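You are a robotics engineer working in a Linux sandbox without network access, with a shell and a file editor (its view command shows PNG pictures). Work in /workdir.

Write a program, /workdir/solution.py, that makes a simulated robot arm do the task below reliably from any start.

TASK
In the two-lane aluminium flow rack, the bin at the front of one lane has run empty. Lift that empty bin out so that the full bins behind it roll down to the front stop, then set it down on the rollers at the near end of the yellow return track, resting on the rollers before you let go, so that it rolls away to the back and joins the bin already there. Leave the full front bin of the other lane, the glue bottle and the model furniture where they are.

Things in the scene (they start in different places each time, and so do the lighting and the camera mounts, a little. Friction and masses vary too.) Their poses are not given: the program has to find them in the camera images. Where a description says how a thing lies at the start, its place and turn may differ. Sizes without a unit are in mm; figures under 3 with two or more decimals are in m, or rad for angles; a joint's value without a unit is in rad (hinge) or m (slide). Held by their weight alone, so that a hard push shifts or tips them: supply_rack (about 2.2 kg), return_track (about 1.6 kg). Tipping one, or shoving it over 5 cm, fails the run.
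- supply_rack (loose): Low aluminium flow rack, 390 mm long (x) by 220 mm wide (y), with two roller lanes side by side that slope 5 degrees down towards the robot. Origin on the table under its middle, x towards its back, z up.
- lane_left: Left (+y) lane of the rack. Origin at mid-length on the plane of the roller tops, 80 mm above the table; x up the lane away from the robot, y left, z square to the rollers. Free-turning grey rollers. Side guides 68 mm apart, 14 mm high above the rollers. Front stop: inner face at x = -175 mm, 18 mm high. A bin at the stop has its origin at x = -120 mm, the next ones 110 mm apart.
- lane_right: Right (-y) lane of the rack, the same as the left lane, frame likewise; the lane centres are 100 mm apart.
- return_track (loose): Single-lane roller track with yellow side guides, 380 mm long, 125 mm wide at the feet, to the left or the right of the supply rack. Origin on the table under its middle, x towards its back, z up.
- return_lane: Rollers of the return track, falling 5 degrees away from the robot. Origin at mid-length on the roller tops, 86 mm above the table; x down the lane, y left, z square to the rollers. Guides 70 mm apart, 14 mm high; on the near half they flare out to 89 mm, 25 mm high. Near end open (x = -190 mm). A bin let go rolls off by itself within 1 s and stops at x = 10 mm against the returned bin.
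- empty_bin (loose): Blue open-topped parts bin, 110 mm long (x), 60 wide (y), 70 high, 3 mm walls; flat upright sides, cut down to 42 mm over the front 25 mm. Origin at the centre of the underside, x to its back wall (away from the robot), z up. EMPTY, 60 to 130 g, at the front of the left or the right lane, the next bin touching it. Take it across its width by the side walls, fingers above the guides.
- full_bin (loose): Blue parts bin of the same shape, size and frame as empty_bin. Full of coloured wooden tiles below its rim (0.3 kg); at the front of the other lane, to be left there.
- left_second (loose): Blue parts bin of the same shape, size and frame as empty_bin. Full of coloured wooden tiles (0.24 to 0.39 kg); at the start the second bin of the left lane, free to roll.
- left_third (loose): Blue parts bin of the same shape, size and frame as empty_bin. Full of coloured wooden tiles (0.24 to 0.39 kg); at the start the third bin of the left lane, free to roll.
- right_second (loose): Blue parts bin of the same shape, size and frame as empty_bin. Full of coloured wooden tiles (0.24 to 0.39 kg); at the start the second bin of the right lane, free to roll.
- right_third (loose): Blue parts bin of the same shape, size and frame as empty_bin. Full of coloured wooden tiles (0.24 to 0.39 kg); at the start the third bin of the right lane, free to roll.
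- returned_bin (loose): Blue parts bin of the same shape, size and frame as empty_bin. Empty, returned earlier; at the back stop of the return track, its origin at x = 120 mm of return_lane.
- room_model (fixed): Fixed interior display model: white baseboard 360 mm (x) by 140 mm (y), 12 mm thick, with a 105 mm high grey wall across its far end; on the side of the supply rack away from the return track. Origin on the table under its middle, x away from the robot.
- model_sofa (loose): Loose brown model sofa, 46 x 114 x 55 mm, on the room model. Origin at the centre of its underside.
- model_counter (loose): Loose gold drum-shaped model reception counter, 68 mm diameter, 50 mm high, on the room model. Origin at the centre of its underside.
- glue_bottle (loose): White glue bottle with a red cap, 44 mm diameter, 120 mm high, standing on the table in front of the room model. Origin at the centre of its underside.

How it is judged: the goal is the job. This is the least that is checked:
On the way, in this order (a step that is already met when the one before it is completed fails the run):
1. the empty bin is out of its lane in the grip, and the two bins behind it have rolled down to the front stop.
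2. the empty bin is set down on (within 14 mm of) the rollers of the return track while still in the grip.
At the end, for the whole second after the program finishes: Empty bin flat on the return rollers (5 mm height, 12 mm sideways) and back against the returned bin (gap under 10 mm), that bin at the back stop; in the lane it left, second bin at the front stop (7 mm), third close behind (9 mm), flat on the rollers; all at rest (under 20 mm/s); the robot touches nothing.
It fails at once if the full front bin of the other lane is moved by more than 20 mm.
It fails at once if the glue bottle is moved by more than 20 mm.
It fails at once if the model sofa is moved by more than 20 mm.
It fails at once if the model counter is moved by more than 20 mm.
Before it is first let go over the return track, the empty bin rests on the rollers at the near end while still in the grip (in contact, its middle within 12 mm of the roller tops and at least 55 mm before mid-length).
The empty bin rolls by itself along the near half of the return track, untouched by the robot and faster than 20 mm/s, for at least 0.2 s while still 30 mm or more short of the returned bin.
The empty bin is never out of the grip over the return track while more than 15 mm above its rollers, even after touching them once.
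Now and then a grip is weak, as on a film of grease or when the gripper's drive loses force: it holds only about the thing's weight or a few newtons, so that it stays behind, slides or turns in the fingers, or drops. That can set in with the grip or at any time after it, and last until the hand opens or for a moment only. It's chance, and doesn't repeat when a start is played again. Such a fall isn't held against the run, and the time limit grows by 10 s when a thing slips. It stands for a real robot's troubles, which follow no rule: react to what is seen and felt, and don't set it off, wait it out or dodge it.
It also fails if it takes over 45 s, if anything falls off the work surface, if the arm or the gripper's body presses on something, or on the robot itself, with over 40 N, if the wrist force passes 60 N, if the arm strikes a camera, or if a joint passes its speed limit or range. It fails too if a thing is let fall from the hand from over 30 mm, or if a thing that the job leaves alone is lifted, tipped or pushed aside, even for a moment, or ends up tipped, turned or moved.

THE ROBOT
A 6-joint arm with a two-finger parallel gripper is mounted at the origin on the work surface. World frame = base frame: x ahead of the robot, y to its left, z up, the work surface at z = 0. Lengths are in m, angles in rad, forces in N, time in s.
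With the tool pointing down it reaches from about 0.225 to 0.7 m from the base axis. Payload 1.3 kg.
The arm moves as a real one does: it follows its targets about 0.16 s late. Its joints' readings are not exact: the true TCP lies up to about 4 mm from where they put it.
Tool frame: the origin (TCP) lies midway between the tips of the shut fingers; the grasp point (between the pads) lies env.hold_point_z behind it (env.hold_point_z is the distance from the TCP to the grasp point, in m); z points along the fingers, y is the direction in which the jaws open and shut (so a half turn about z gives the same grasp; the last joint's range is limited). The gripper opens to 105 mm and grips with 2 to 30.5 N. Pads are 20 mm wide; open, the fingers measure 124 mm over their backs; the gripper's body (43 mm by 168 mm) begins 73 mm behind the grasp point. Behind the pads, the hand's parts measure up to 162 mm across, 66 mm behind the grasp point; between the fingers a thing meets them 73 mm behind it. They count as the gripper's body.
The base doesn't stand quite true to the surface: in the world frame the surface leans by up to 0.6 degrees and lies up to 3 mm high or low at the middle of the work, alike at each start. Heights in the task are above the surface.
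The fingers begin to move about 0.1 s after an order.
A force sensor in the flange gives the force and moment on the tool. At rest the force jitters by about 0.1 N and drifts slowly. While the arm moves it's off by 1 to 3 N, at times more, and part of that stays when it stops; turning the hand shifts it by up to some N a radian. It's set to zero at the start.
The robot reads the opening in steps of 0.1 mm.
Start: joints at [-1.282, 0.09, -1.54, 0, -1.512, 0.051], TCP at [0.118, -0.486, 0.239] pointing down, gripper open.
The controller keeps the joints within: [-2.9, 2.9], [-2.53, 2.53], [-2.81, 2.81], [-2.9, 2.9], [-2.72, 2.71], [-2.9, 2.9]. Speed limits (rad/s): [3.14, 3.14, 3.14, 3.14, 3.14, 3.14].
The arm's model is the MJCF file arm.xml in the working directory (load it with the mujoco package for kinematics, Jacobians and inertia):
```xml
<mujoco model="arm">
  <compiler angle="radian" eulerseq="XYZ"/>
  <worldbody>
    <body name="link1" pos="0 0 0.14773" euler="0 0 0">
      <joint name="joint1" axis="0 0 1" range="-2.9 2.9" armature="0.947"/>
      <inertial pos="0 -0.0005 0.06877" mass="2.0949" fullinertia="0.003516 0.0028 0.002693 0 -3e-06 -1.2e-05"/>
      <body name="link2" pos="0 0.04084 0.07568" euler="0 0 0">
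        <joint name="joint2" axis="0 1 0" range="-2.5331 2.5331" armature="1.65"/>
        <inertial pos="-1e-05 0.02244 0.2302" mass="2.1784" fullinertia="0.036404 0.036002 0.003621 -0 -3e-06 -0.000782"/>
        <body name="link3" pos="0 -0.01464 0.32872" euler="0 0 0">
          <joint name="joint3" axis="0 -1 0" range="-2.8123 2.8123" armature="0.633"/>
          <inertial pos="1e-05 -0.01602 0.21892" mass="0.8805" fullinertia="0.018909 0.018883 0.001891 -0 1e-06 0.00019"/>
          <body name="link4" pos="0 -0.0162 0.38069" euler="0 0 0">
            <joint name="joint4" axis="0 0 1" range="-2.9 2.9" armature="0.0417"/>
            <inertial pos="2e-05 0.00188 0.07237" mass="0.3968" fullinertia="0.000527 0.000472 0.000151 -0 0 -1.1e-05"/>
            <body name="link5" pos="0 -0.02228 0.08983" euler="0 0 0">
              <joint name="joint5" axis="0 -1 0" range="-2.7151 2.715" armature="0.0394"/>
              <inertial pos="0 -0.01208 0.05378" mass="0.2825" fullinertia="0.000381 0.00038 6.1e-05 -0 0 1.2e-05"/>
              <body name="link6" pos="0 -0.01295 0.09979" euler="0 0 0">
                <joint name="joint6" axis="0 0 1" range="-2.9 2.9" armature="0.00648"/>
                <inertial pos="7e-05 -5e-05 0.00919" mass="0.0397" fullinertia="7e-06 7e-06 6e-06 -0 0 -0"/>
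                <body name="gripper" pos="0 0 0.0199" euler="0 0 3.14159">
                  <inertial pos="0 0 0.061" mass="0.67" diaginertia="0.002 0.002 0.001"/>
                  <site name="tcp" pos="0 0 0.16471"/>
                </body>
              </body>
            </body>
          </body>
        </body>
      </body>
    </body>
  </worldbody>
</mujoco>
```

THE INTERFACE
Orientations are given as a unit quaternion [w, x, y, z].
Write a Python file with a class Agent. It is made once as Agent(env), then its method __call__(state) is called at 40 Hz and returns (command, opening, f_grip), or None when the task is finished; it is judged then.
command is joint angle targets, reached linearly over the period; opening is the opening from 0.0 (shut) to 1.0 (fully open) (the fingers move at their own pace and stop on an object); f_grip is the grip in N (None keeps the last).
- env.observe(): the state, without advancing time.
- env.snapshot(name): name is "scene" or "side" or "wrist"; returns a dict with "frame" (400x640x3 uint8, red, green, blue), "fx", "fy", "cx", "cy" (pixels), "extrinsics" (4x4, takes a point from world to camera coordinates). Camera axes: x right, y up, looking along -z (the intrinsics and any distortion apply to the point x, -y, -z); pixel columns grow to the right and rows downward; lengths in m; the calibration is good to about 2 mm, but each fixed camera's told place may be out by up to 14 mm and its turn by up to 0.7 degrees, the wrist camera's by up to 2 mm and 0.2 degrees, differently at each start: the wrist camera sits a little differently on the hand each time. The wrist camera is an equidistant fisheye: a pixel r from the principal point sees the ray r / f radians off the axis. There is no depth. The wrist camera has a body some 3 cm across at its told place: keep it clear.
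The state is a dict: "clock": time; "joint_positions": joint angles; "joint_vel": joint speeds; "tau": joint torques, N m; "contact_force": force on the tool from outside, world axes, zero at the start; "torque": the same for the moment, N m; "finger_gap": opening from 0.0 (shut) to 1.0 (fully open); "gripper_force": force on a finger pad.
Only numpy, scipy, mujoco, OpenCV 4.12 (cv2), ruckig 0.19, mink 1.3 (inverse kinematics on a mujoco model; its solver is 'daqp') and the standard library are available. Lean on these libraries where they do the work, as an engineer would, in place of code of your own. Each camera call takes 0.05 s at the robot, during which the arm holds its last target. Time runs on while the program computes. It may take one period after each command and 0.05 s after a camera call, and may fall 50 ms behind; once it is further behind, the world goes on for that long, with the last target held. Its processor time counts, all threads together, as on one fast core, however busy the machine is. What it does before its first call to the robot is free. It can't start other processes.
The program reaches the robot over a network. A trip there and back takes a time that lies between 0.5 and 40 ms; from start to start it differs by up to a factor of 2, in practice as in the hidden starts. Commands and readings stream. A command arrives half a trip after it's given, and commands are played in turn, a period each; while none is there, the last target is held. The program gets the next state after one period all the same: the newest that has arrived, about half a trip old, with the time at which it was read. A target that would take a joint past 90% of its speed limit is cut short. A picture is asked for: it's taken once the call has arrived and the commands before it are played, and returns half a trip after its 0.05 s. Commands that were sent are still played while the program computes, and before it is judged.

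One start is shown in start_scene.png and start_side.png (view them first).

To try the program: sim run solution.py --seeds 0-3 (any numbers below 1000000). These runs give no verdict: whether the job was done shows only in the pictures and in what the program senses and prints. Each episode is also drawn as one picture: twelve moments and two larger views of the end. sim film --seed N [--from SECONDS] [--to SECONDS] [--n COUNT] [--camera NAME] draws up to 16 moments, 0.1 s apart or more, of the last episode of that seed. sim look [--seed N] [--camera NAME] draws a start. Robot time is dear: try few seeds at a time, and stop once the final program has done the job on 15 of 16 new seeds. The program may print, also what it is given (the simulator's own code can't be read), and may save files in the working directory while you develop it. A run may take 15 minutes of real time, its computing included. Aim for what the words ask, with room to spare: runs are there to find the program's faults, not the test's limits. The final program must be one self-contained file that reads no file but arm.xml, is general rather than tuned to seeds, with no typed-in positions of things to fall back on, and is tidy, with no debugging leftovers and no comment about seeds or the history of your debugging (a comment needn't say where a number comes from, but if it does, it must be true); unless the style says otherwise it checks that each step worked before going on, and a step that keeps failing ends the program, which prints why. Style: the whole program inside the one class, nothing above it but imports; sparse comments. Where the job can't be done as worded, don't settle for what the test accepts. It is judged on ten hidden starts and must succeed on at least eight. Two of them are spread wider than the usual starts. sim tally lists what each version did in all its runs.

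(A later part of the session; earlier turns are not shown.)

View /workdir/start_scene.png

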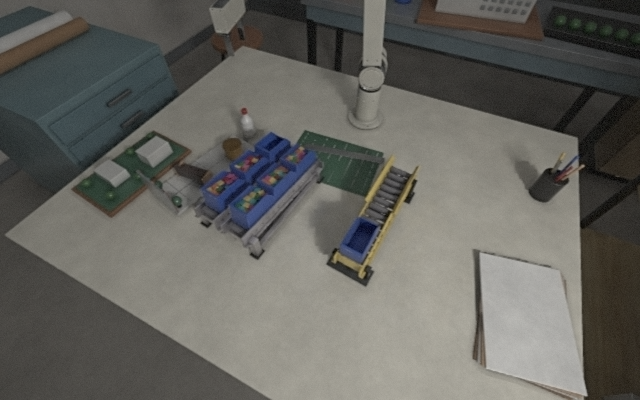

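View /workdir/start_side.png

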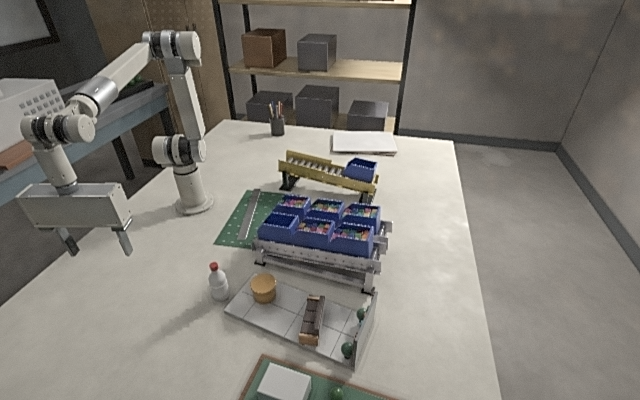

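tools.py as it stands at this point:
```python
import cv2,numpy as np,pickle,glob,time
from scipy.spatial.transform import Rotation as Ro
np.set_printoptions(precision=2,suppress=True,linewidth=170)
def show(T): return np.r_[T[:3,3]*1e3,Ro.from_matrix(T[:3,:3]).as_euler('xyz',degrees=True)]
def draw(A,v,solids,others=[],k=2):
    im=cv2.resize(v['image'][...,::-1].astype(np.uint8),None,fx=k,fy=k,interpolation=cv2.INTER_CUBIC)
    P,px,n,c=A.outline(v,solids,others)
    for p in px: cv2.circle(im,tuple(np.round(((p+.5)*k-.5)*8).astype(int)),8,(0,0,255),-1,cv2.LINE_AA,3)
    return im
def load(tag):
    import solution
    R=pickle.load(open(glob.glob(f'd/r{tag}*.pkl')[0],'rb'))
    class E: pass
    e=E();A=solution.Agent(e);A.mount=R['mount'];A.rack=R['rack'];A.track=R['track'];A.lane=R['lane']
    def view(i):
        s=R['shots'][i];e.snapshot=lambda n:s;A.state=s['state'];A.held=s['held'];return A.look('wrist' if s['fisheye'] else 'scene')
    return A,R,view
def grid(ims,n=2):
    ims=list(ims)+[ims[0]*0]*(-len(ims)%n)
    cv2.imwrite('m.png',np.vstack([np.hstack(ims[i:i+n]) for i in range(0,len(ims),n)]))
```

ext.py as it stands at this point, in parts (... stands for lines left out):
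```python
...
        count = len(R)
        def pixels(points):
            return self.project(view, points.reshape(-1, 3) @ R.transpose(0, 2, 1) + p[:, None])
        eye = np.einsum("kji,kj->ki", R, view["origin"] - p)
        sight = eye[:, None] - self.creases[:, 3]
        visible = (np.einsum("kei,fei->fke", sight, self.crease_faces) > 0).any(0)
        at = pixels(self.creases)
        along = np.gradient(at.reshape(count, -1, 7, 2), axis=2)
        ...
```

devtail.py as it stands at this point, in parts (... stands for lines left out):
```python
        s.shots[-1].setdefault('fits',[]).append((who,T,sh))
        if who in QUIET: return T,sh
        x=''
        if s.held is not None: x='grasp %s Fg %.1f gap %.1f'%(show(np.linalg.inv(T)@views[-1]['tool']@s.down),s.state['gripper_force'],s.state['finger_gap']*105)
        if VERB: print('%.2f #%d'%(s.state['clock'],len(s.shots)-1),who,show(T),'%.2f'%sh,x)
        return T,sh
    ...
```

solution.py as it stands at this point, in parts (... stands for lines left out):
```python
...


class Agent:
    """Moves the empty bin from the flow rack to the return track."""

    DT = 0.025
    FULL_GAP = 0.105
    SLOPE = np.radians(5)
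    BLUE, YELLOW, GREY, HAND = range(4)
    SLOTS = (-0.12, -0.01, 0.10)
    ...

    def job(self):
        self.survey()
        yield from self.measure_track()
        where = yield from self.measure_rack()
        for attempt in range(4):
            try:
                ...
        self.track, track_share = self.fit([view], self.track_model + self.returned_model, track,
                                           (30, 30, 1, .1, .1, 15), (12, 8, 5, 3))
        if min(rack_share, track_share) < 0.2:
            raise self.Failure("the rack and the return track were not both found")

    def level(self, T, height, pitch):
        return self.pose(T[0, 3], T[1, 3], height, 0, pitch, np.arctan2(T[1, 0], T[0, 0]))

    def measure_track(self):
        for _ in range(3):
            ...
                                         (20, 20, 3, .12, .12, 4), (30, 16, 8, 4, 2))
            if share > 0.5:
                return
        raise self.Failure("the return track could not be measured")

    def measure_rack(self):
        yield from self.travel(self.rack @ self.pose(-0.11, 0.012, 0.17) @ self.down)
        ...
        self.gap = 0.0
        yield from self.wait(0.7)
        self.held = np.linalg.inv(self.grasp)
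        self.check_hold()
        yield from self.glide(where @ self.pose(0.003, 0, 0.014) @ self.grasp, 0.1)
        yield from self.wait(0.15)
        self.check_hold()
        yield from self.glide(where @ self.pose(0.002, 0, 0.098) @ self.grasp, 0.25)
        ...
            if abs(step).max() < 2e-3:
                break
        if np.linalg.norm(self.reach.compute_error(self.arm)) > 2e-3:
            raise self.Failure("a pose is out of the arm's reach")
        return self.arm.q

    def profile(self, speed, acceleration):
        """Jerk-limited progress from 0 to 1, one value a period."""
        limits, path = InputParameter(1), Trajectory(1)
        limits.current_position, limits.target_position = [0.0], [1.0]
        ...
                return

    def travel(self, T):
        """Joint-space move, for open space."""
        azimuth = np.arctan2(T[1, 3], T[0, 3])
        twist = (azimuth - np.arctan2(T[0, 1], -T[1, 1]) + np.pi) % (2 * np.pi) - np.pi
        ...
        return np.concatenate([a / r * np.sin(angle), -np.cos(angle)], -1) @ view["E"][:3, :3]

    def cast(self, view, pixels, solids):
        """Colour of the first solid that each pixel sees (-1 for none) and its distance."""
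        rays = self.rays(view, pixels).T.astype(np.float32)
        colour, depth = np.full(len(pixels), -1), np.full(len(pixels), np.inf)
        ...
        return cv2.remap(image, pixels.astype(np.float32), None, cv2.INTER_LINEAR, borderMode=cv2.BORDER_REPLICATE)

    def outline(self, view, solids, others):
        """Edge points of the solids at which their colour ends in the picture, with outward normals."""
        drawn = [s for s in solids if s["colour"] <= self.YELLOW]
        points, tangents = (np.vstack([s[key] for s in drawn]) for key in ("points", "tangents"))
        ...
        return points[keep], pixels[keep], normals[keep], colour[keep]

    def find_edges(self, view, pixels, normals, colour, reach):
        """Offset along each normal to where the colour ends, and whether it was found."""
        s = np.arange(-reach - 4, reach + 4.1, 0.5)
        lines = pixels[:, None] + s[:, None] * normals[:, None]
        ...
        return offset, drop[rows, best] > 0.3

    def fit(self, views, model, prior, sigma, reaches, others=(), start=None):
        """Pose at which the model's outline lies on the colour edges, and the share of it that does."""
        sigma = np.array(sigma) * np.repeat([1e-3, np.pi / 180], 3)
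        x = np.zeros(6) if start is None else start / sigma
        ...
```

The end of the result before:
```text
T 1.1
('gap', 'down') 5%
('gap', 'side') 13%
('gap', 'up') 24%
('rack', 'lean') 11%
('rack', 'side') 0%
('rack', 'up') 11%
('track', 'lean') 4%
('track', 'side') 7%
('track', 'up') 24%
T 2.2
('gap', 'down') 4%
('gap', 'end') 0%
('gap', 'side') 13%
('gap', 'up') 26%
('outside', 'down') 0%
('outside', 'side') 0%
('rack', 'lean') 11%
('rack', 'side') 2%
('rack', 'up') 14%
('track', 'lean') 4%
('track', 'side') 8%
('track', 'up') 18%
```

```bash
cd /workdir; cat > solution.py <<'E'
import itertools

import cv2
import mink
import mujoco
import numpy as np
from ruckig import InputParameter, Ruckig, Trajectory
from scipy.optimize import differential_evolution, least_squares
from scipy.spatial import ConvexHull
from scipy.spatial.transform import Rotation


class Agent:
    """Moves the empty bin from the flow rack to the return track.

    The job is a generator that yields once a control period. Poses are 4x4 matrices in metres;
    shapes and search ranges are given in mm and degrees.
    """

    DT = 0.025
    FULL_GAP = 0.105
    CLEAR_GAP = 0.086
    GRIP_FORCE = 25.0
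    SLOPE = np.radians(5)
    SLOTS = (-0.12, -0.01, 0.10)
    SET_DOWN_X = -0.115
    CARRY_HEIGHT = 0.168
    LOOK_HEIGHT = 0.28
    TRIES = 6
    BLUE, YELLOW, GREY, HAND = range(4)

    class Failure(Exception):
        """The job can't go on."""

    class Mishap(Exception):
        """The bin has to be found and picked up anew."""

    def __init__(self, env):
        self.env = env
        self.arm = mink.Configuration(mujoco.MjModel.from_xml_path("arm.xml"))
        self.reach = mink.FrameTask("tcp", "site", position_cost=1.0, orientation_cost=0.3)
        self.down = self.pose(roll=np.pi)
        self.build_models()
        self.state = self.q = self.mount = None
        self.rack = self.track = self.lane = self.overviews = None
        self.where = None  # the bin in the world, as last known
        self.held = None  # the bin in the tool frame, while it is gripped
        self.gap = self.FULL_GAP
        self.force = np.zeros(3)
        self.steps = self.job()

    def __call__(self, state):
        self.state = state
        self.force += 0.5 * (state["contact_force"] - self.force)
        if self.q is None:
            self.q = np.array(state["joint_positions"])
        try:
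            next(self.steps)
        except StopIteration:
            return None
        except self.Failure as reason:
            print("Stopped:", reason)
            return None
        return self.q.copy(), self.gap / self.FULL_GAP, self.GRIP_FORCE

    # The job

    def job(self):
        self.survey()
        yield from self.measure_track()
        yield from self.measure_rack()
        for attempt in range(self.TRIES):
            try:
                if attempt:
                    yield from self.find_bin()
                rest = max(self.rests, key=lambda r: (self.where @ r["frame"])[2, 2] + r["favour"])
                yield from self.pick(rest)
                if rest is not self.rests[0]:
                    yield from self.tip_over(rest)
                    continue
                yield from self.carry()
                yield from self.set_down()
                yield from self.see_off()
                print("Done: the empty bin has joined the returned bin.")
                return
            except self.Mishap as reason:
                print("Trying again:", reason)
                yield from self.back_off()
        raise self.Failure(f"the bin was not delivered in {self.TRIES} tries")

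    def survey(self):
        """Rough poses of the rack and the track from the fixed cameras."""
        self.overviews = {name: self.look(name) for name in ("scene", "side")}
        tracks = []
        for view in self.overviews.values():
            blue, yellow = (np.clip(2 * m, 0, 1) for m in view["maps"])
            x, y, yaw = self.sweep(view, blue, 0.115, (35, 67))
            view["rack"], view["share"] = self.fit_best(view, self.rack_model(), x, y, 0.08, -self.SLOPE, yaw)
            x, y, yaw = self.sweep(view, yellow + blue, 0.09, (21, 77), avoid=view["rack"])
            tracks.append(self.fit_best(view, self.track_model, x, y, 0.086, self.SLOPE, yaw))
        best = max(self.overviews.values(), key=lambda view: view["share"])
        self.rack = best["rack"]
        self.track, share = max(tracks, key=lambda track: track[1])
        if min(best["share"], share) < 0.25:
            raise self.Failure("the rack and the return track were not both found")

    def measure_track(self):
        for _ in range(3):
            yield from self.travel(self.track @ self.pose(self.SET_DOWN_X, 0.012, 0.13) @ self.down)
            yield from self.settle()
            prior = self.level(self.track, 0.086, self.SLOPE)
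            self.track, share = self.fit([self.look()], self.track_model, prior,
                                         (20, 20, 3, .12, .12, 4), (30, 16, 8, 4, 2))
            if share > 0.55:
                return
        raise self.Failure("the return track could not be measured")

    def measure_rack(self):
        for _ in range(3):
            yield from self.travel(self.rack @ self.pose(-0.11, 0.012, 0.17) @ self.down)
            yield from self.settle()
            view = self.look()
            self.rack, share = self.fit([view], self.rack_model(), self.level(self.rack, 0.08, -self.SLOPE),
                                        (20, 20, 3, .12, .12, 4), (24, 14, 8, 4, 3))
            left, right = (self.fullness(view, self.rack @ self.pose(self.SLOTS[0], y)) for y in (0.05, -0.05))
            if share < 0.35 or min(left, right) > 0.15 or abs(left - right) < 0.2:
                continue
            self.lane = 0.05 if left < right else -0.05
            slot = self.rack @ self.pose(self.SLOTS[0], self.lane)
            yield from self.glide(slot @ self.pose(0.004, 0, 0.113) @ self.down, 0.3)
            yield from self.settle()
            others = self.placed(self.rack_model(without=(self.SLOTS[0], self.lane)), self.rack)
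            self.where, share = self.fit([view, self.look()], self.bin, slot,
                                         (4, 4, 3, .12, .12, 3), (8, 4, 2, 2), others)
            if share > 0.35:
                return
        raise self.Failure("no single empty bin was made out at the front of the rack")

    def pick(self, rest):
        """Grip the bin as it lies, try the grip with a small lift, and raise it clear of everything."""
        base = self.where @ rest["frame"]
        grasp, held = self.plan_grasp(base, rest)
        self.gap = self.CLEAR_GAP
        above = grasp @ self.pose(z=-0.06)
        if np.linalg.norm(self.fk(self.q) - above) > 0.1:
            yield from self.travel(self.raised(above, self.LOOK_HEIGHT - 0.04))
            yield from self.glide(above, 0.25)
            yield from self.settle()
        else:
            yield from self.wait(0.2)
        if (yield from self.glide(grasp, 0.09, push=9.0)):
            self.q = np.array(self.state["joint_positions"])
            raise self.Mishap("the hand met something on its way to the bin")
        yield from self.settle()
        self.gap = 0.0
        for _ in range(40):
            yield from self.tick()
            if self.state["gripper_force"] > 0.8 * self.GRIP_FORCE:
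                break
        yield from self.wait(0.1)
        if abs(self.opening() - rest["width"]) > 0.006 or self.state["gripper_force"] < 0.5 * self.GRIP_FORCE:
            raise self.Mishap("the fingers did not close firmly on the bin")
        self.held = held
        self.check_hold()

        # In its lane the bin is eased off the front stop, so that it doesn't scrape up it.
        before = self.held
        in_lane = np.linalg.norm((np.linalg.inv(self.rack) @ base)[:3, 3] - [self.SLOTS[0], self.lane, 0]) < 0.015
        up = base[:3, 2] if base[2, 2] > 0.98 else np.array([0, 0, 1.0])
        trial = self.pose(*0.014 * up + 0.002 * in_lane * base[:3, 0]) @ grasp
        yield from self.glide(trial, 0.1)
        yield from self.wait(0.2)
        self.check_hold()
        if self.held[2, 3] - before[2, 3] > 0.006 or self.state["gripper_force"] < 0.5 * self.GRIP_FORCE:
            yield from self.glide(grasp, 0.06, push=4.0)
            yield from self.wait(0.2)
            self.where = base @ np.linalg.inv(rest["frame"])
            raise self.Mishap("the grip was too weak to lift the bin")

        clear = max(self.CARRY_HEIGHT, base[2, 3] + 0.03)
        for _ in range(3):
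            rise = clear - self.apply(self.fk(self.q) @ self.held, self.block[0]["corners"])[:, 2].min()
            if rise < 0.01:
                return
            yield from self.glide(self.pose(*rise * up) @ self.fk(self.q), 0.25)
            yield from self.wait(0.15)
            self.check_hold()
        raise self.Mishap("the bin does not come up with the hand")

    def carry(self):
        height = max(0.075, self.where[2, 3] - 0.10)
        yield from self.travel(self.over_rollers(height))
        for _ in range(6):
            if any(self.lane_has_advanced(name) for name in self.overviews):
                break
            yield from self.wait(0.5)
        else:
            raise self.Failure("the full bins have not rolled down to the front stop")
        self.check_hold()

    def set_down(self):
        yield from self.glide(self.over_rollers(0.008), 0.15, push=9.0)
        for _ in range(4):
            yield from self.settle()
            self.check_hold()
            touched = yield from self.touch_down(self.over_rollers(-0.009))
            seat = np.linalg.inv(self.track) @ self.where
            if touched and abs(seat[1, 3]) < 0.009 and seat[2, 3] < 0.008 and seat[2, 2] > np.cos(0.1):
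                self.held, self.gap = None, self.CLEAR_GAP
                yield from self.wait(0.5)
                return
            yield from self.glide(self.over_rollers(max(seat[2, 3], 0) + 0.006), 0.05)
        raise self.Failure("the bin could not be seated on the rollers of the return track")

    def touch_down(self, goal):
        """Lower the bin until it bears; a weak grip shows that by sliding rather than by force."""
        free, before = self.force.copy(), self.held
        yield from self.glide(goal, 0.014, push=2.5)
        yield from self.wait(0.25)
        held_up = self.fk(self.state["joint_positions"])[2, 3] - self.fk(self.q)[2, 3]
        bearing = self.force[2] - free[2] > 2.0 and held_up > 0.001
        self.check_hold()
        return bearing or before[2, 3] - self.held[2, 3] > 0.003

    def see_off(self):
        yield from self.glide(self.pose(z=0.10) @ self.fk(self.q), 0.2)
        yield from self.travel(self.track @ self.pose(-0.02, 0.012, 0.15) @ self.down)
        yield from self.settle()
        home = self.track @ self.pose(0.01)
        for _ in range(3):
            self.where, score = self.search([self.look()], home, (40, 8, 10, 3, 3, 6))
            if score > 0.25 and np.linalg.norm((self.where - home)[:2, 3]) < 0.012:
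                return
            yield from self.wait(0.7)
        raise self.Mishap("the bin has not rolled up to the returned bin")

    def over_rollers(self, height):
        return self.track @ self.pose(self.SET_DOWN_X, 0, height) @ np.linalg.inv(self.held)

    def check_hold(self):
        """Measure how the bin sits between the pads: it can slide along them and turn about the jaws' axis."""
        view = self.look()
        jaws_across = abs(self.held[1, 1]) > 0.7
        spread = (20, 2.5, 28, 0.3, 30, 0.3) if jaws_across else (20, 15, 2.5, 0.3, 0.3, 25)
        self.where, score = self.search([view], view["tool"] @ self.held, spread)
        if score > 0.25:
            self.held = np.linalg.inv(view["tool"]) @ self.where
        else:
            self.where = view["tool"] @ self.held

    def lane_has_advanced(self, camera):
        """Whether the rollers on which the third bin stood are bare."""
        view = self.look(camera)
        x, y = np.meshgrid(np.linspace(0.075, 0.16, 14), self.lane + np.linspace(-0.015, 0.015, 5))
        pixels = self.project(view, self.apply(self.overviews[camera]["rack"], np.dstack([x, y, 0 * x + 0.014])))
        return (self.sample(view["maps"][self.BLUE], pixels) > 0.3).mean() < 0.12

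    # Recovery

    def back_off(self):
        self.held, self.gap = None, self.CLEAR_GAP
        yield from self.wait(0.5)
        yield from self.glide(self.fk(self.q) @ self.pose(z=-0.05), 0.15)
        yield from self.glide(self.raised(self.fk(self.q), self.LOOK_HEIGHT), 0.3)

    def find_bin(self):
        """Find the bin, however it lies, starting from where it was last seen."""
        self.gap = self.FULL_GAP
        for place in (self.where[:3, 3], self.track[:3, 3], self.rack[:3, 3]):
            view = yield from self.look_down_on(place, 0)
            if len(view["strangers"]):
                break
        else:
            raise self.Failure("the bin is lost from sight")
        ray = view["strangers"].mean(0)
        place = view["origin"] + ray * (0.08 - view["origin"][2]) / ray[2]
        views = []
        for side in (-0.035, 0.035):
            views.append((yield from self.look_down_on(place, side)))
        self.where, score = self.identify(views, place)
        if score < 0.6:
            raise self.Mishap("the bin's pose is unclear")

    def look_down_on(self, place, side):
        azimuth, radius = np.arctan2(place[1], place[0]), np.clip(np.hypot(*place[:2]) - 0.02, 0.26, 0.62)
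        yield from self.travel(self.pose(yaw=azimuth) @ self.pose(radius, side, self.LOOK_HEIGHT) @ self.down)
        yield from self.settle()
        view = self.look()
        view["strangers"] = self.strangers(view)
        return view

    def strangers(self, view):
        """Rays to the largest patch of blue that the other bins and the hand don't account for."""
        known = [s for x in self.SLOTS for y in (-0.05, 0.05)
                 for s in self.placed(self.bin[1:], self.rack @ self.pose(x, y))]
        known += self.placed(self.block, self.track @ self.pose(0.12)) + view["hand"]
        blue = (view["maps"][self.BLUE] > 0.4) & (cv2.dilate(self.stencil(view, known), np.ones((5, 5))) == 0)
        count, labels, stats, _ = cv2.connectedComponentsWithStats(
            cv2.morphologyEx(blue.astype(np.uint8), cv2.MORPH_OPEN, np.ones((7, 7))))
        areas = stats[1:, cv2.CC_STAT_AREA]
        if count < 2 or areas.max() < 500:
            return np.empty((0, 3))
        pixels = np.argwhere(labels == 1 + areas.argmax())[:, ::-1]
        return self.rays(view, np.random.default_rng(0).choice(pixels, 100))

    def identify(self, views, place):
        raise self.Failure("views taken")

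    def plan_grasp(self, base, rest):
        """The most nearly standard grasp from above that keeps the hand clear; also the bin in that grasp."""
        obstacles = (self.placed(self.rack_model() + self.rack_body, self.rack) + self.placed(self.track_model, self.track)
                     + [self.box(self.GREY, (0, 1), (0, 1), (0, 1)) | dict(planes=np.tile([0, 0, 1.0, 0], (7, 1)))])
        planes = np.array([s["planes"] for s in obstacles], np.float32)
        hand = np.vstack([s["points"] for s in self.hand_model(self.CLEAR_GAP) + self.hand_body])
        options = []
        for depth, x, pitch, roll, turn in itertools.product(
                rest["depths"], (0.004, -0.012, 0.024), (0, -0.4, 0.4), (0, -0.25, 0.25), (0, np.pi)):
            price = 400 * (rest["depths"][0] - depth) + 150 * abs(x - 0.004) + 6 * abs(pitch) + 20 * abs(roll) + turn
            tip = self.pose(x, 0, rest["height"] - depth)
            attitude = self.pose(pitch=pitch) @ self.pose(yaw=turn) @ self.down
            grasp = base @ tip @ self.pose(roll=roll) @ attitude
            if abs(self.twist(grasp)) < 2.6 and grasp[2, 2] < -0.6:
                price += 20 * (1 + grasp[2, 2])
                options.append((price, grasp, np.linalg.inv(rest["frame"] @ tip @ attitude)))
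        best = (np.inf,)
        for price, grasp, held in sorted(options, key=lambda option: option[0]):
            if price >= best[0]:
                break
            points = self.apply(grasp, hand).astype(np.float32)
            room = (planes[..., :3] @ points.T + planes[..., 3:]).max(1).min()
            price += 3000 * max(0.006 - room, 0)
            if room > -0.003 and price < best[0]:
                best = price, grasp, held
        if len(best) == 1:
            raise self.Failure("the bin lies where the hand can't take it")
        return best[1:]

    def tip_over(self, rest):
        """Stand a fallen bin on one long edge on the bare table, past its balance, and let it settle."""
        roll = rest["tips"]
        edge = self.pose(0, np.sign(roll) * rest["width"] / 2) @ np.linalg.inv(rest["frame"])
        spot = self.pose(yaw=self.bare_direction()) @ self.pose(0.30, yaw=np.sign(roll) * np.pi / 2)

        def tool(height, roll):
            return spot @ self.pose(z=height, roll=roll) @ edge @ np.linalg.inv(self.held)

        yield from self.travel(tool(self.CARRY_HEIGHT + 0.02, 0))
        yield from self.glide(tool(0.08, 0), 0.3)
        yield from self.glide(tool(0.012, roll), 0.2, push=15.0)
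        yield from self.settle()
        yield from self.glide(tool(-0.012, roll), 0.02, push=2.5)
        self.where = self.fk(self.q) @ self.held
        self.held, self.gap = None, rest["width"] + 0.014
        yield from self.wait(0.4)
        yield from self.glide(self.fk(self.q) @ self.pose(z=-0.05), 0.08)
        yield from self.glide(self.raised(self.fk(self.q), 0.18), 0.3)

    def bare_direction(self):
        """Azimuth, beyond the track, of the strip of table that looked plainest at the start."""
        view = self.overviews["scene"]
        near_end = self.apply(self.track, np.array([-0.19, 0, 0]))
        start = np.arctan2(near_end[1], near_end[0])
        x, y = np.meshgrid(np.arange(0.22, 0.56, 0.01), np.arange(-0.1, 0.11, 0.01))

        def clutter(azimuth):
            pixels = self.project(view, self.apply(self.pose(yaw=azimuth), np.dstack([x, y, 0 * x])))
            return self.sample(view["image"], pixels).std((0, 1)).sum()

        return min(start + np.sign(start) * np.arange(0.5, 1.1, 0.05), key=clutter)

    # Motion

    def fk(self, q):
        self.arm.update(np.asarray(q))
        return self.arm.get_transform_frame_to_world("tcp", "site").as_matrix()

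    def ik(self, T, seed):
        self.arm.update(seed)
        self.reach.set_target(mink.SE3.from_matrix(T))
        for _ in range(40):
            step = mink.solve_ik(self.arm, [self.reach], 1.0, "daqp", damping=1e-6)
            self.arm.integrate_inplace(step, 0.4 / max(abs(step).max(), 0.4))
            if abs(step).max() < 2e-3:
                break
        if np.linalg.norm(self.reach.compute_error(self.arm)) > 2e-3:
            raise self.Failure("a pose is out of the arm's reach")
        return self.arm.q

    @staticmethod
    def twist(T):
        """About the angle of the last joint at a tool pose."""
        return (np.arctan2(T[1, 3], T[0, 3]) - np.arctan2(T[0, 1], -T[1, 1]) + np.pi) % (2 * np.pi) - np.pi

    def opening(self):
        return self.state["finger_gap"] * self.FULL_GAP

    def profile(self, speed, acceleration):
        """Jerk-limited progress from 0 to 1, one value a period."""
        limits, path = InputParameter(1), Trajectory(1)
        limits.current_position, limits.target_position = [0.0], [1.0]
        limits.max_velocity, limits.max_acceleration, limits.max_jerk = [speed], [acceleration], [8 * acceleration]
        Ruckig(1).calculate(limits, path)
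        times = np.arange(self.DT, path.duration + self.DT, self.DT)
        return [path.at_time(min(t, path.duration))[0][0] for t in times]

    def tick(self):
        yield
        if self.held is not None:
            if self.opening() < 0.05:
                raise self.Mishap("the bin has slipped out of the fingers")
            self.where = self.fk(self.state["joint_positions"]) @ self.held

    def wait(self, seconds):
        for _ in range(round(seconds / self.DT)):
            yield from self.tick()

    def settle(self):
        for _ in range(24):
            yield from self.tick()
            if abs(self.state["joint_positions"] - self.q).max() < 0.0015:
                return

    def travel(self, T):
        """Joint-space move, for open space."""
        seed = np.array([np.arctan2(T[1, 3], T[0, 3]), 0.1, -1.6, 0, -1.45, np.clip(self.twist(T), -2.8, 2.8)])
        start, goal = self.q, self.ik(T, seed)
        span = max((abs(goal - start) * [1, 1.3, 1.3, 0.7, 0.7, 0.6]).max(), 1e-3)
        for u in self.profile(1.3 / span, 3.0 / span):
            self.q = start + u * (goal - start)
            yield from self.tick()

    def glide(self, T, speed, push=np.inf):
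        """Straight-line move; returns True if an upward force of over `push` newtons cut it short."""
        start, free = self.fk(self.q), self.force[2]
        shift = T[:3, 3] - start[:3, 3]
        turn = Rotation.from_matrix(T[:3, :3] @ start[:3, :3].T).as_rotvec()
        span = max(np.linalg.norm(shift), 0.2 * np.linalg.norm(turn), 1e-4)
        for u in self.profile(speed / span, 1.0 / span):
            step = self.pose(*start[:3, 3] + u * shift)
            step[:3, :3] = Rotation.from_rotvec(u * turn).as_matrix() @ start[:3, :3]
            self.q = self.ik(step, self.q)
            yield from self.tick()
            if self.force[2] - free > push:
                return True
        return False

    # Geometry

    @staticmethod
    def pose(x=0.0, y=0.0, z=0.0, roll=0.0, pitch=0.0, yaw=0.0):
        T = np.eye(4)
        T[:3, :3] = Rotation.from_euler("xyz", [roll, pitch, yaw]).as_matrix()
        T[:3, 3] = x, y, z
        return T

    @staticmethod
    def apply(T, points):
        return points @ T[:3, :3].T + T[:3, 3]

    def level(self, T, height, pitch):
        return self.pose(T[0, 3], T[1, 3], height, 0, pitch, np.arctan2(T[1, 0], T[0, 0]))

    def raised(self, T, height):
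        return self.pose(z=max(height - T[2, 3], 0)) @ T

    @staticmethod
    def prism(colour, axis, span, profile):
        """Convex solid: a profile drawn out along an axis, with points on its edges."""
        ends = [np.insert(np.array(profile, float), axis, s, axis=1) / 1000 for s in span]
        edges = list(zip(*ends)) + [e for end in ends for e in zip(end, np.roll(end, 1, 0))]
        points, tangents = [], []
        for a, b in edges:
            length = np.linalg.norm(b - a)
            count = int(length / 0.005)
            points += [a + (b - a) * (i + 0.5) / count for i in range(count)]
            tangents += [(b - a) / length] * count
        planes = np.unique(ConvexHull(np.vstack(ends)).equations.round(7) + 0.0, axis=0)
        return dict(colour=colour, planes=np.resize(planes, (7, 4)), corners=np.vstack(ends),
                    points=np.array(points), tangents=np.array(tangents))

    def box(self, colour, x, y, z):
        return self.prism(colour, 0, x, [(y[0], z[0]), (y[1], z[0]), (y[1], z[1]), (y[0], z[1])])

    def placed(self, solids, T):
        inverse = np.linalg.inv(T)
        return [dict(colour=s["colour"], planes=s["planes"] @ inverse, corners=self.apply(T, s["corners"]),
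                     points=self.apply(T, s["points"]), tangents=s["tangents"] @ T[:3, :3].T)
                for s in solids]

    def build_models(self):
        side = [(-55, 0), (55, 0), (55, 70), (-30, 70), (-55, 42)]
        self.block = [self.prism(self.BLUE, 1, (-30, 30), side)]
        self.bin = [self.box(self.BLUE, (-55, 55), (-30, 30), (0, 3)),
                    self.box(self.BLUE, (-55, -52), (-30, 30), (0, 42)),
                    self.box(self.BLUE, (52, 55), (-30, 30), (0, 70)),
                    self.prism(self.BLUE, 1, (-30, -27), side), self.prism(self.BLUE, 1, (27, 30), side)]
        self.rack_guides = [self.box(self.GREY, (-180, -175), (-90, 90), (-25, 18))] + [
            self.box(self.GREY, (-195, 195), (y + 34 * s, y + 37 * s), (-25, 14)) for y in (-50, 50) for s in (-1, 1)]
        self.rack_body = [self.box(self.GREY, (-195, 195), (-102, 102), (-90, -20))]
        self.track_model = [self.box(self.GREY, (-180, 180), (-35, 35), (-20, -2))]
        self.track_model += self.placed(self.block, self.pose(0.12))
        for s in (-1, 1):
            flare = [(35 * s, 14), (36.5 * s, 13), (45.5 * s, 24.3), (44.3 * s, 25.3)]
            self.track_model += [self.box(self.YELLOW, (-190, 190), (35 * s, 38 * s), (-28, 14)),
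                                 self.box(self.YELLOW, (-190, 190), (35 * s, 46 * s), (-28, -26)),
                                 self.prism(self.YELLOW, 0, (-190, 0), flare)]
        self.table = [self.box(self.GREY, (-200, 900), (-700, 700), (-50, 0))]
        self.finger = [self.box(self.HAND, (-11, 11), (-5.5, 5.5), (-85, 1))]
        self.housing = [self.box(self.HAND, (-15, 15), (-86, 86), (-160, -85))]
        self.hand_body = [self.box(self.HAND, (-22, 22), (-84, 84), (-100, -84)),
                          self.box(self.HAND, (-15, 15), (-73, 73), (-84, -77)),
                          self.box(self.HAND, (55, 93), (-30, 8), (-165, -126))]

        # The bin's visible edges, each with the normals of its two faces, and points inside its outline.
        X, Y, Z, ramp = *np.eye(3), np.array([-0.75, 0, 0.66])
        creases = [((55, -30, 70), (55, 30, 70), X, Z), ((48, -27, 70), (48, 27, 70), Z, Z),
                   ((-55, -30, 42), (-55, 30, 42), -X, Z),
                   ((55, -30, 0), (55, 30, 0), X, -Z), ((-55, -30, 0), (-55, 30, 0), -X, -Z)]
        for s in (-1, 1):
            y, out = 30 * s, s * Y
            creases += [((-30, y, 70), (12, y, 70), out, Z), ((12, y, 70), (55, y, 70), out, Z),
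                        ((-30, 27 * s, 70), (48, 27 * s, 70), Z, Z), ((-55, y, 42), (-30, y, 70), out, ramp),
                        ((-55, y, 0), (0, y, 0), out, -Z), ((0, y, 0), (55, y, 0), out, -Z),
                        ((55, y, 0), (55, y, 70), out, X), ((-55, y, 0), (-55, y, 42), out, -X)]
        a, b, *faces = (np.array(c, float) for c in zip(*creases))
        self.creases = (a[:, None] + (b - a)[:, None] * np.linspace(0.06, 0.94, 7)[:, None]) / 1000
        self.crease_faces = np.array(faces)
        self.core = np.array([(x, y, z) for x in np.linspace(-46, 46, 6) for y in (-23, 0, 23)
                              for z in (8, 35, 62) if x > -30 or z < 50]) / 1000

        # The ways it can lie: upright, on either side, upside down. Each frame is on the lower face.
        tall = dict(width=0.06, height=0.07, depths=(0.032, 0.024, 0.016, 0.011))
        wide = dict(width=0.07, height=0.06, depths=(0.016, 0.011), favour=0.0)
        self.rests = [dict(tall, frame=np.eye(4), favour=0.1),
                      dict(wide, frame=self.pose(0, 0.03, 0.035, roll=np.pi / 2), tips=1.0),
                      dict(wide, frame=self.pose(0, -0.03, 0.035, roll=-np.pi / 2), tips=-1.0),
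                      dict(tall, frame=self.pose(z=0.07, roll=np.pi), depths=(0.016, 0.011), favour=0.0, tips=0.9)]

    def rack_model(self, without=None):
        return self.rack_guides + [s for x in self.SLOTS for y in (-0.05, 0.05) if (x, y) != without
                                   for s in self.placed(self.block, self.pose(x, y))]

    def hand_model(self, gap):
        return self.housing + [s for y in (-1, 1) for s in self.placed(self.finger, self.pose(y=y * (gap / 2 + 0.0055)))]

    # Vision

    def look(self, camera="wrist"):
        view = self.digest(self.env.snapshot(camera), camera == "wrist")
        view["tool"] = self.fk(self.state["joint_positions"])
        if camera == "wrist":
            if self.mount is None:
                self.mount = view["E"] @ self.fk(self.env.observe()["joint_positions"])
            view["tool"] = np.linalg.inv(view["E"]) @ self.mount
        view["hand"] = self.placed(self.hand_model(self.opening()), view["tool"])
        return view

    @staticmethod
    def digest(shot, fisheye):
        """A white-balanced picture with its camera and its blue and yellow maps."""
        image = shot["frame"].astype(np.float32)
        pixels = image[::4, ::4].reshape(-1, 3)
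        white = pixels[pixels.min(1) >= np.percentile(pixels.min(1), 70)].mean(0)
        image *= white.mean() / white
        r, g, b = cv2.split(cv2.GaussianBlur(image, (0, 0), 0.7))
        top, low = np.maximum(r, g), np.minimum(r, g) - b
        level = np.maximum(top, b) + 12
        blue = (b - top) / level
        yellow = np.minimum(low, 2 * low - 1.2 * abs(r - g)) / level
        E = np.array(shot["extrinsics"])
        return dict(image=image, E=E, origin=np.linalg.inv(E)[:3, 3], fisheye=fisheye, warmth=-blue,
                    f=np.array([shot["fx"], -shot["fy"]]), c=np.array([shot["cx"], shot["cy"]]),
                    maps=[np.clip((blue - 0.04) / 0.26, 0, 1), np.clip((yellow - 0.07) / 0.26, 0, 1)])

    def project(self, view, points):
        p = self.apply(view["E"], points)
        if view["fisheye"]:
            r = np.hypot(p[..., 0], p[..., 1]) + 1e-12
            scale = np.arctan2(r, -p[..., 2]) / r
        else:
            scale = 1 / np.maximum(-p[..., 2], 1e-3)
        return view["c"] + view["f"] * p[..., :2] * scale[..., None]

    @staticmethod
    def rays(view, pixels):
        a = (pixels - view["c"]) / view["f"]
        r = np.linalg.norm(a, axis=-1, keepdims=True) + 1e-12
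        angle = r if view["fisheye"] else np.arctan(r)
        return np.concatenate([a / r * np.sin(angle), -np.cos(angle)], -1) @ view["E"][:3, :3]

    @staticmethod
    def sample(image, pixels):
        return cv2.remap(image, pixels.astype(np.float32), None, cv2.INTER_LINEAR)

    def stencil(self, view, solids):
        mask = np.zeros(view["image"].shape[:2], np.uint8)
        for solid in solids:
            cv2.fillConvexPoly(mask, cv2.convexHull(self.project(view, solid["points"]).round().astype(np.int32)), 1)
        return mask

    def cast(self, view, pixels, solids):
        """Colour of the first solid that each pixel sees (-1 for none) and its distance."""
        rays = self.rays(view, pixels).T.astype(np.float32)
        colour, depth = np.full(len(pixels), -1), np.full(len(pixels), np.inf)
        for solid in solids:
            planes = solid["planes"].astype(np.float32)
            slope = planes[:, :3] @ rays + 1e-12
            t = -(planes[:, :3] @ view["origin"].astype(np.float32) + planes[:, 3])[:, None] / slope
            enter, leave = np.where(slope < 0, t, 0).max(0), np.where(slope > 0, t, np.inf).min(0)
            hit = (enter < leave) & (enter < depth)
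            colour[hit], depth[hit] = solid["colour"], enter[hit]
        return colour, depth

    def fullness(self, view, where):
        """Share of a bin's mouth that shows coloured tiles."""
        x, y = np.meshgrid(np.linspace(-0.03, 0.04, 12), np.linspace(-0.018, 0.018, 7))
        pixels = self.project(view, self.apply(where, np.dstack([x, y, 0 * x + 0.055])))
        return (self.sample(view["warmth"], pixels) > 0.1).mean()

    def sweep(self, view, mask, height, size, avoid=None):
        """Place and turn of the rectangle (in cells of 5 mm) that covers most of a mask."""
        u, v = np.meshgrid(np.arange(-0.7, 0.7, 0.005), np.arange(-0.5, 0.5, 0.005))
        if avoid is not None:
            mask = mask * (1 - cv2.dilate(self.stencil(view, self.placed(self.rack_model(), avoid)), np.ones((11, 11))))
        best = (-1, 0, 0, 0)
        for yaw in np.radians(np.arange(-48, 49, 4)):
            x, y = 0.5 + v * np.cos(yaw) - u * np.sin(yaw), v * np.sin(yaw) + u * np.cos(yaw)
            plan = self.sample(mask, self.project(view, np.dstack([x, y, 0 * x + height])))
            plan *= (x > 0.1) & (x < 0.95) & (abs(y) < 0.62)
            cover = cv2.GaussianBlur(cv2.blur(plan, size), (0, 0), 2)
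            i = np.unravel_index(cover.argmax(), cover.shape)
            best = max(best, (cover[i], x[i], y[i], yaw))
        return best[1:]

    def outline(self, view, solids, others):
        """Edge points of the solids at which their colour ends in the picture, with outward normals."""
        drawn = [s for s in solids if s["colour"] <= self.YELLOW]
        points, tangents = (np.vstack([s[key] for s in drawn]) for key in ("points", "tangents"))
        colour = np.concatenate([[s["colour"]] * len(s["points"]) for s in drawn])
        pixels = self.project(view, points)
        seen = ((pixels > 4) & (pixels < [635, 395])).all(1)
        points, tangents, colour, pixels = points[seen], tangents[seen], colour[seen], pixels[seen]
        along = self.project(view, points + 1e-4 * tangents) - pixels
        normals = along[:, ::-1] * [1, -1] / (np.linalg.norm(along, axis=1, keepdims=True) + 1e-12)
        steps = np.array([-3, -0.4, 0.4, 3])[:, None, None]
        hit, depth = (a.reshape(4, len(points)) for a in self.cast(
            view, (pixels + steps * normals).reshape(-1, 2), solids + others + view["hand"]))
        own = hit == colour
        visible = np.minimum(depth[1], depth[2]) > np.linalg.norm(points - view["origin"], axis=1) - 0.012
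        keep = (own[1] != own[2]) & ~np.where(own[1], own[3], own[0]) & visible & (hit != self.HAND).all(0)
        normals[own[2]] *= -1
        return points[keep], pixels[keep], normals[keep], colour[keep]

    def find_edges(self, view, pixels, normals, colour, reach):
        """Offset along each normal to where the colour ends, and whether it was found."""
        s = np.arange(-reach - 4, reach + 4.1, 0.5)
        lines = pixels[:, None] + s[:, None] * normals[:, None]
        tint = np.where(colour[:, None] == self.BLUE, *(self.sample(m, lines) for m in view["maps"]))
        drop = tint[:, :-10] - tint[:, 10:]
        s = s[5:-5]
        rgb = self.sample(view["image"], lines)
        sharp = np.linalg.norm(rgb[:, 6:-4] - rgb[:, 4:-6], axis=2)
        merit = np.maximum(drop, 0) ** 2 * np.sqrt(sharp + 1) * np.exp(-0.5 * (s / (reach + 1)) ** 2)
        best = np.clip(merit.argmax(1), 1, len(s) - 2)
        rows = np.arange(len(best))
        a, b, c = (merit[rows, best + k] for k in (-1, 0, 1))
        offset = s[best] + np.clip(0.25 * (a - c) / (a - 2 * b + c - 1e-9), -0.5, 0.5)
        return offset, drop[rows, best] > 0.25

    def fit(self, views, model, prior, sigma, reaches, others=()):
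        """Pose at which the model's outline lies on the colour edges, and the share of it that does."""
        sigma = np.array(sigma) * np.repeat([1e-3, np.pi / 180], 3)
        x, T, share = np.zeros(6), prior, 0.0
        for reach in reaches:
            matches, total = [], 0
            for view in views:
                points, pixels, normals, colour = self.outline(view, self.placed(model, T), list(others))
                total += len(points)
                if len(points):
                    offset, ok = self.find_edges(view, pixels, normals, colour, reach)
                    matches.append((view, self.apply(np.linalg.inv(T), points[ok]), normals[ok],
                                    (pixels * normals).sum(1)[ok] + offset[ok]))
            if sum(len(m[1]) for m in matches) < 10:
                return T, 0.0

            def misses(x):
                T = prior @ self.pose(*x * sigma)
                return np.concatenate([(self.project(view, self.apply(T, points)) * normals).sum(1) - goal
                                       for view, points, normals, goal in matches])

            def cost(x):
                e = misses(x) / (0.25 * reach)
                return np.r_[0.7 * np.sign(e) * np.sqrt(np.log1p(e * e)), x]

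            x = least_squares(cost, x, method="lm", max_nfev=60, ftol=1e-4).x
            T, share = prior @ self.pose(*x * sigma), (abs(misses(x)) < 1.5).sum() / max(total, 100)
        return T, share

    def fit_best(self, view, model, x, y, height, pitch, yaw):
        fits = [self.fit([view], model, self.pose(x, y, height, 0, pitch, yaw + turn) @ self.pose(shift),
                         (30, 30, 1, .1, .1, 15), (12, 8, 5, 3))
                for turn in (-0.17, 0, 0.17) for shift in (-0.025, 0.015)]
        return max(fits, key=lambda fit: fit[1])

    def add_edge_maps(self, view):
        """Edge directions near blue, as doubled-angle vectors, and where no bin can be."""
        soft = cv2.GaussianBlur(view["image"], (0, 0), 0.9)
        gx, gy = (cv2.Sobel(soft, cv2.CV_32F, *d, scale=1 / 8) for d in ((1, 0), (0, 1)))
        field = np.dstack([(gx * gx - gy * gy).sum(2), 2 * (gx * gy).sum(2)])
        strength = np.sqrt(np.linalg.norm(field, axis=2)) + 1e-6
        blue = np.clip(2 * view["maps"][self.BLUE], 0, 1)
        field *= (cv2.dilate(blue, np.ones((5, 5))) / (strength * (strength + 12)))[..., None]
        view["fields"] = {blur: cv2.GaussianBlur(field, (0, 0), blur) * (1 + blur / 4) for blur in (3, 1)}
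        view["not_blue"] = cv2.GaussianBlur((1 - blue) * (1 - self.stencil(view, view["hand"])), (0, 0), 1.5)

    def agreement(self, view, R, p, blur):
        """How well bins at many poses (R, p) agree with a picture."""
        def pixels(points):
            return self.project(view, points.reshape(-1, 3) @ R.transpose(0, 2, 1) + p[:, None])

        eye = np.einsum("kji,kj->ki", R, view["origin"] - p)
        visible = (np.einsum("kei,fei->fke", eye[:, None] - self.creases[:, 3], self.crease_faces) > 0).any(0)
        at = pixels(self.creases)
        along = np.gradient(at.reshape(len(R), -1, 7, 2), axis=2)
        u, v, length = along[..., 0], along[..., 1], np.linalg.norm(along, axis=3) + 1e-6
        field = self.sample(view["fields"][blur], at).reshape(along.shape)
        response = (field[..., 0] * (v * v - u * u) - 2 * field[..., 1] * u * v) / length ** 2
        perimeter = 0.4 * view["f"][0] / np.linalg.norm(eye - [0, 0, 0.035], axis=1)
        score = ((response - 0.1) * length * visible[..., None]).sum((1, 2)) / perimeter
        score -= 2 * self.sample(view["not_blue"], pixels(self.core)).mean(1)
        if len(view.get("strangers", ())):
            rays = view["strangers"] @ R + 1e-9
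            a, b = ((np.array(c) - eye[:, None]) / rays for c in ((-0.055, -0.03, 0), (0.055, 0.03, 0.07)))
            score += (np.minimum(a, b).max(2) < np.maximum(a, b).min(2)).mean(1)
        return score

    def search(self, views, guess, spread, blur=3, rounds=30):
        """The bin's pose of best agreement within a spread about a guess, and its score."""
        for view in views:
            if "fields" not in view:
                self.add_edge_maps(view)
        middle = np.array([0, 0, 0.035])

        def poses(x):
            turn = Rotation.from_euler("xyz", x[:, 3:], degrees=True).as_matrix()
            return guess[:3, :3] @ turn, self.apply(guess, middle + x[:, :3] / 1000 - turn @ middle)

        def cost(x):
            return -np.mean([self.agreement(view, *poses(x.T), blur) for view in views], axis=0)

        best = differential_evolution(cost, [(-s, s) for s in spread], x0=np.zeros(6), maxiter=rounds, popsize=12,
                                      tol=0, mutation=(0.3, 0.8), recombination=0.9, rng=0, polish=False,
                                      vectorized=True, updating="deferred")
        T = np.eye(4)
        (T[:3, :3],), (T[:3, 3],) = poses(best.x[None])
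        return T, -best.fun
E
python - <<'E'
s=open('solution.py').read()
a=s.index("        obstacles = (self.placed(");b=s.index("        planes = np.array([s[")
s=s[:a]+"""        obstacles = self.placed(self.rack_model() + self.rack_body, self.rack)
        obstacles += self.placed(self.track_model, self.track) + self.table
"""+s[b:]
open('solution.py','w').write(s)
E
cat > devtail.py <<'E'

Base=Agent
import pickle,time,sys
np.set_printoptions(precision=1,suppress=True,linewidth=170)
def show(T): return np.r_[T[:3,3]*1e3,Rotation.from_matrix(T[:3,:3]).as_euler('xyz',degrees=True)]
class Agent(Base):
    def __init__(s,env):
        s.shots=[];s.trace=[];s.tag=None;s.phase='';s.n=0;s.t0=0;s.inj=None
        super().__init__(env)
    def digest(s,shot,fe):
        if s.tag is None: s.tag='%05d'%(abs(shot['extrinsics'][0][3])*1e8%1e5);print('tag',s.tag)
        s.shots.append(dict(shot,fisheye=fe,state=s.state,held=s.held,where=s.where,who=sys._getframe(2).f_code.co_name)); return Base.digest(shot,fe)
    def note(s,T,sh,v):
        who=sys._getframe(2).f_code.co_name
        s.shots[-1].setdefault('fits',[]).append((who,T,sh))
        if who in QUIET: return T,sh
        x=''
        if s.held is not None: x='grasp %s Fg %.1f gap %.1f'%(show(np.linalg.inv(T)@v['tool']@s.down),s.state['gripper_force'],s.state['finger_gap']*105)
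        print('%.2f #%d'%(s.state['clock'],len(s.shots)-1),who,show(T),'%.2f'%sh,x)
        return T,sh
    def fit(s,views,*a,**k): return s.note(*super().fit(views,*a,**k),views[-1])
    def search(s,views,*a,**k): return s.note(*super().search(views,*a,**k),views[-1])
    def identify(s,views,place):
        s.shots[-1]['place']=place
        T,sc=super().identify(views,place);s.shots[-1]['id']=T;print('%.2f #%d identify'%(s.state['clock'],len(s.shots)-1),show(T),'%.2f'%sc);return T,sc
    def touch_down(s,g):
        r=yield from super().touch_down(g);print('%.2f touch'%s.state['clock'],r,show(np.linalg.inv(s.track)@s.where));return r
    def __call__(s,st):
        try: r=super().__call__(st)
        except Exception:
            s.dump();raise
        g=s.steps;names=[]
        while g is not None: names.append(g.__name__);g=g.gi_yieldfrom
        s.names=names
        s.trace.append((st,s.q.copy(),s.gap,names))
        if r is None: s.dump()
        else: r=inject(s,r)
        return r
    def dump(s):
        pickle.dump(dict(shots=s.shots,trace=s.trace,mount=s.mount,**{k:getattr(s,k,None) for k in('rack','track','lane')}),open('d/r%s%s.pkl'%(s.tag,SUFFIX),'wb'))
QUIET=('fit_best','<listcomp>','identify','<genexpr>');SUFFIX=''
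def inject(s,r): return r
E
cat > inj.py <<'E'
SUFFIX='i'
QUIET+=('measure_track','measure_rack','check_hold')
def inject(s,r):
    # drop once, when the bin passes a chosen place on its way
    if s.inj is None and s.held is not None:
        p=(np.linalg.inv(s.rack)@s.where)[:3,3]; t=(np.linalg.inv(s.track)@s.where)[:3,3]
        kind=KINDS[int(s.tag)%len(KINDS)]
        sg=np.sign((np.linalg.inv(s.rack)@s.track)[1,3])
        go={'lift':p[2]>.035,'top':p[2]>.09,'edge':p[1]*sg>.025 and 'carry' in s.names and abs(p[1]-s.lane)>.002,'gap':p[1]*sg>.09,'flare':abs(t[1])<.10,'track':abs(t[1])<.004}[kind]
        if go: s.inj=s.state['clock'];print('INJECT',kind,'%.2f'%s.inj)
    if s.inj is not None and s.state['clock']-s.inj<.3: return r[0],.65,r[2]
    return r
E
cat > t8.py <<'E'
from tools import *
for t in ['66415','07462','84661','9224','32146']:
    A,R,view=load(t);v=view(0);A.look=lambda n:v;t0=time.time();A.survey();print(t,show(A.rack),show(A.track),show(R['track']),time.time()-t0)
import solution
for f in glob.glob('d/[pq]*.pkl'):
    L=pickle.load(open(f,'rb'));A=solution.Agent(None);A.state={}
    for l in L[:2]:
        v=A.digest(l['frame'] is not None and l,False);v['hand']=[];A.look=lambda n:v;A.survey();print(show(A.rack),v['share'],show(A.track))
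    A.overviews['scene']=A.digest(L[0],False);print(np.degrees(A.bare_direction()))
E
python t8.py
```

```text
Traceback (most recent call last):
  File "/workdir/t8.py", line 3, in <module>
    A,R,view=load(t);v=view(0);A.look=lambda n:v;t0=time.time();A.survey();print(t,show(A.rack),show(A.track),show(R['track']),time.time()-t0)
                                                                ~~~~~~~~^^
  File "/workdir/solution.py", line 105, in survey
    raise self.Failure("the rack and the return track were not both found")
solution.Agent.Failure: the rack and the return track were not both found
```

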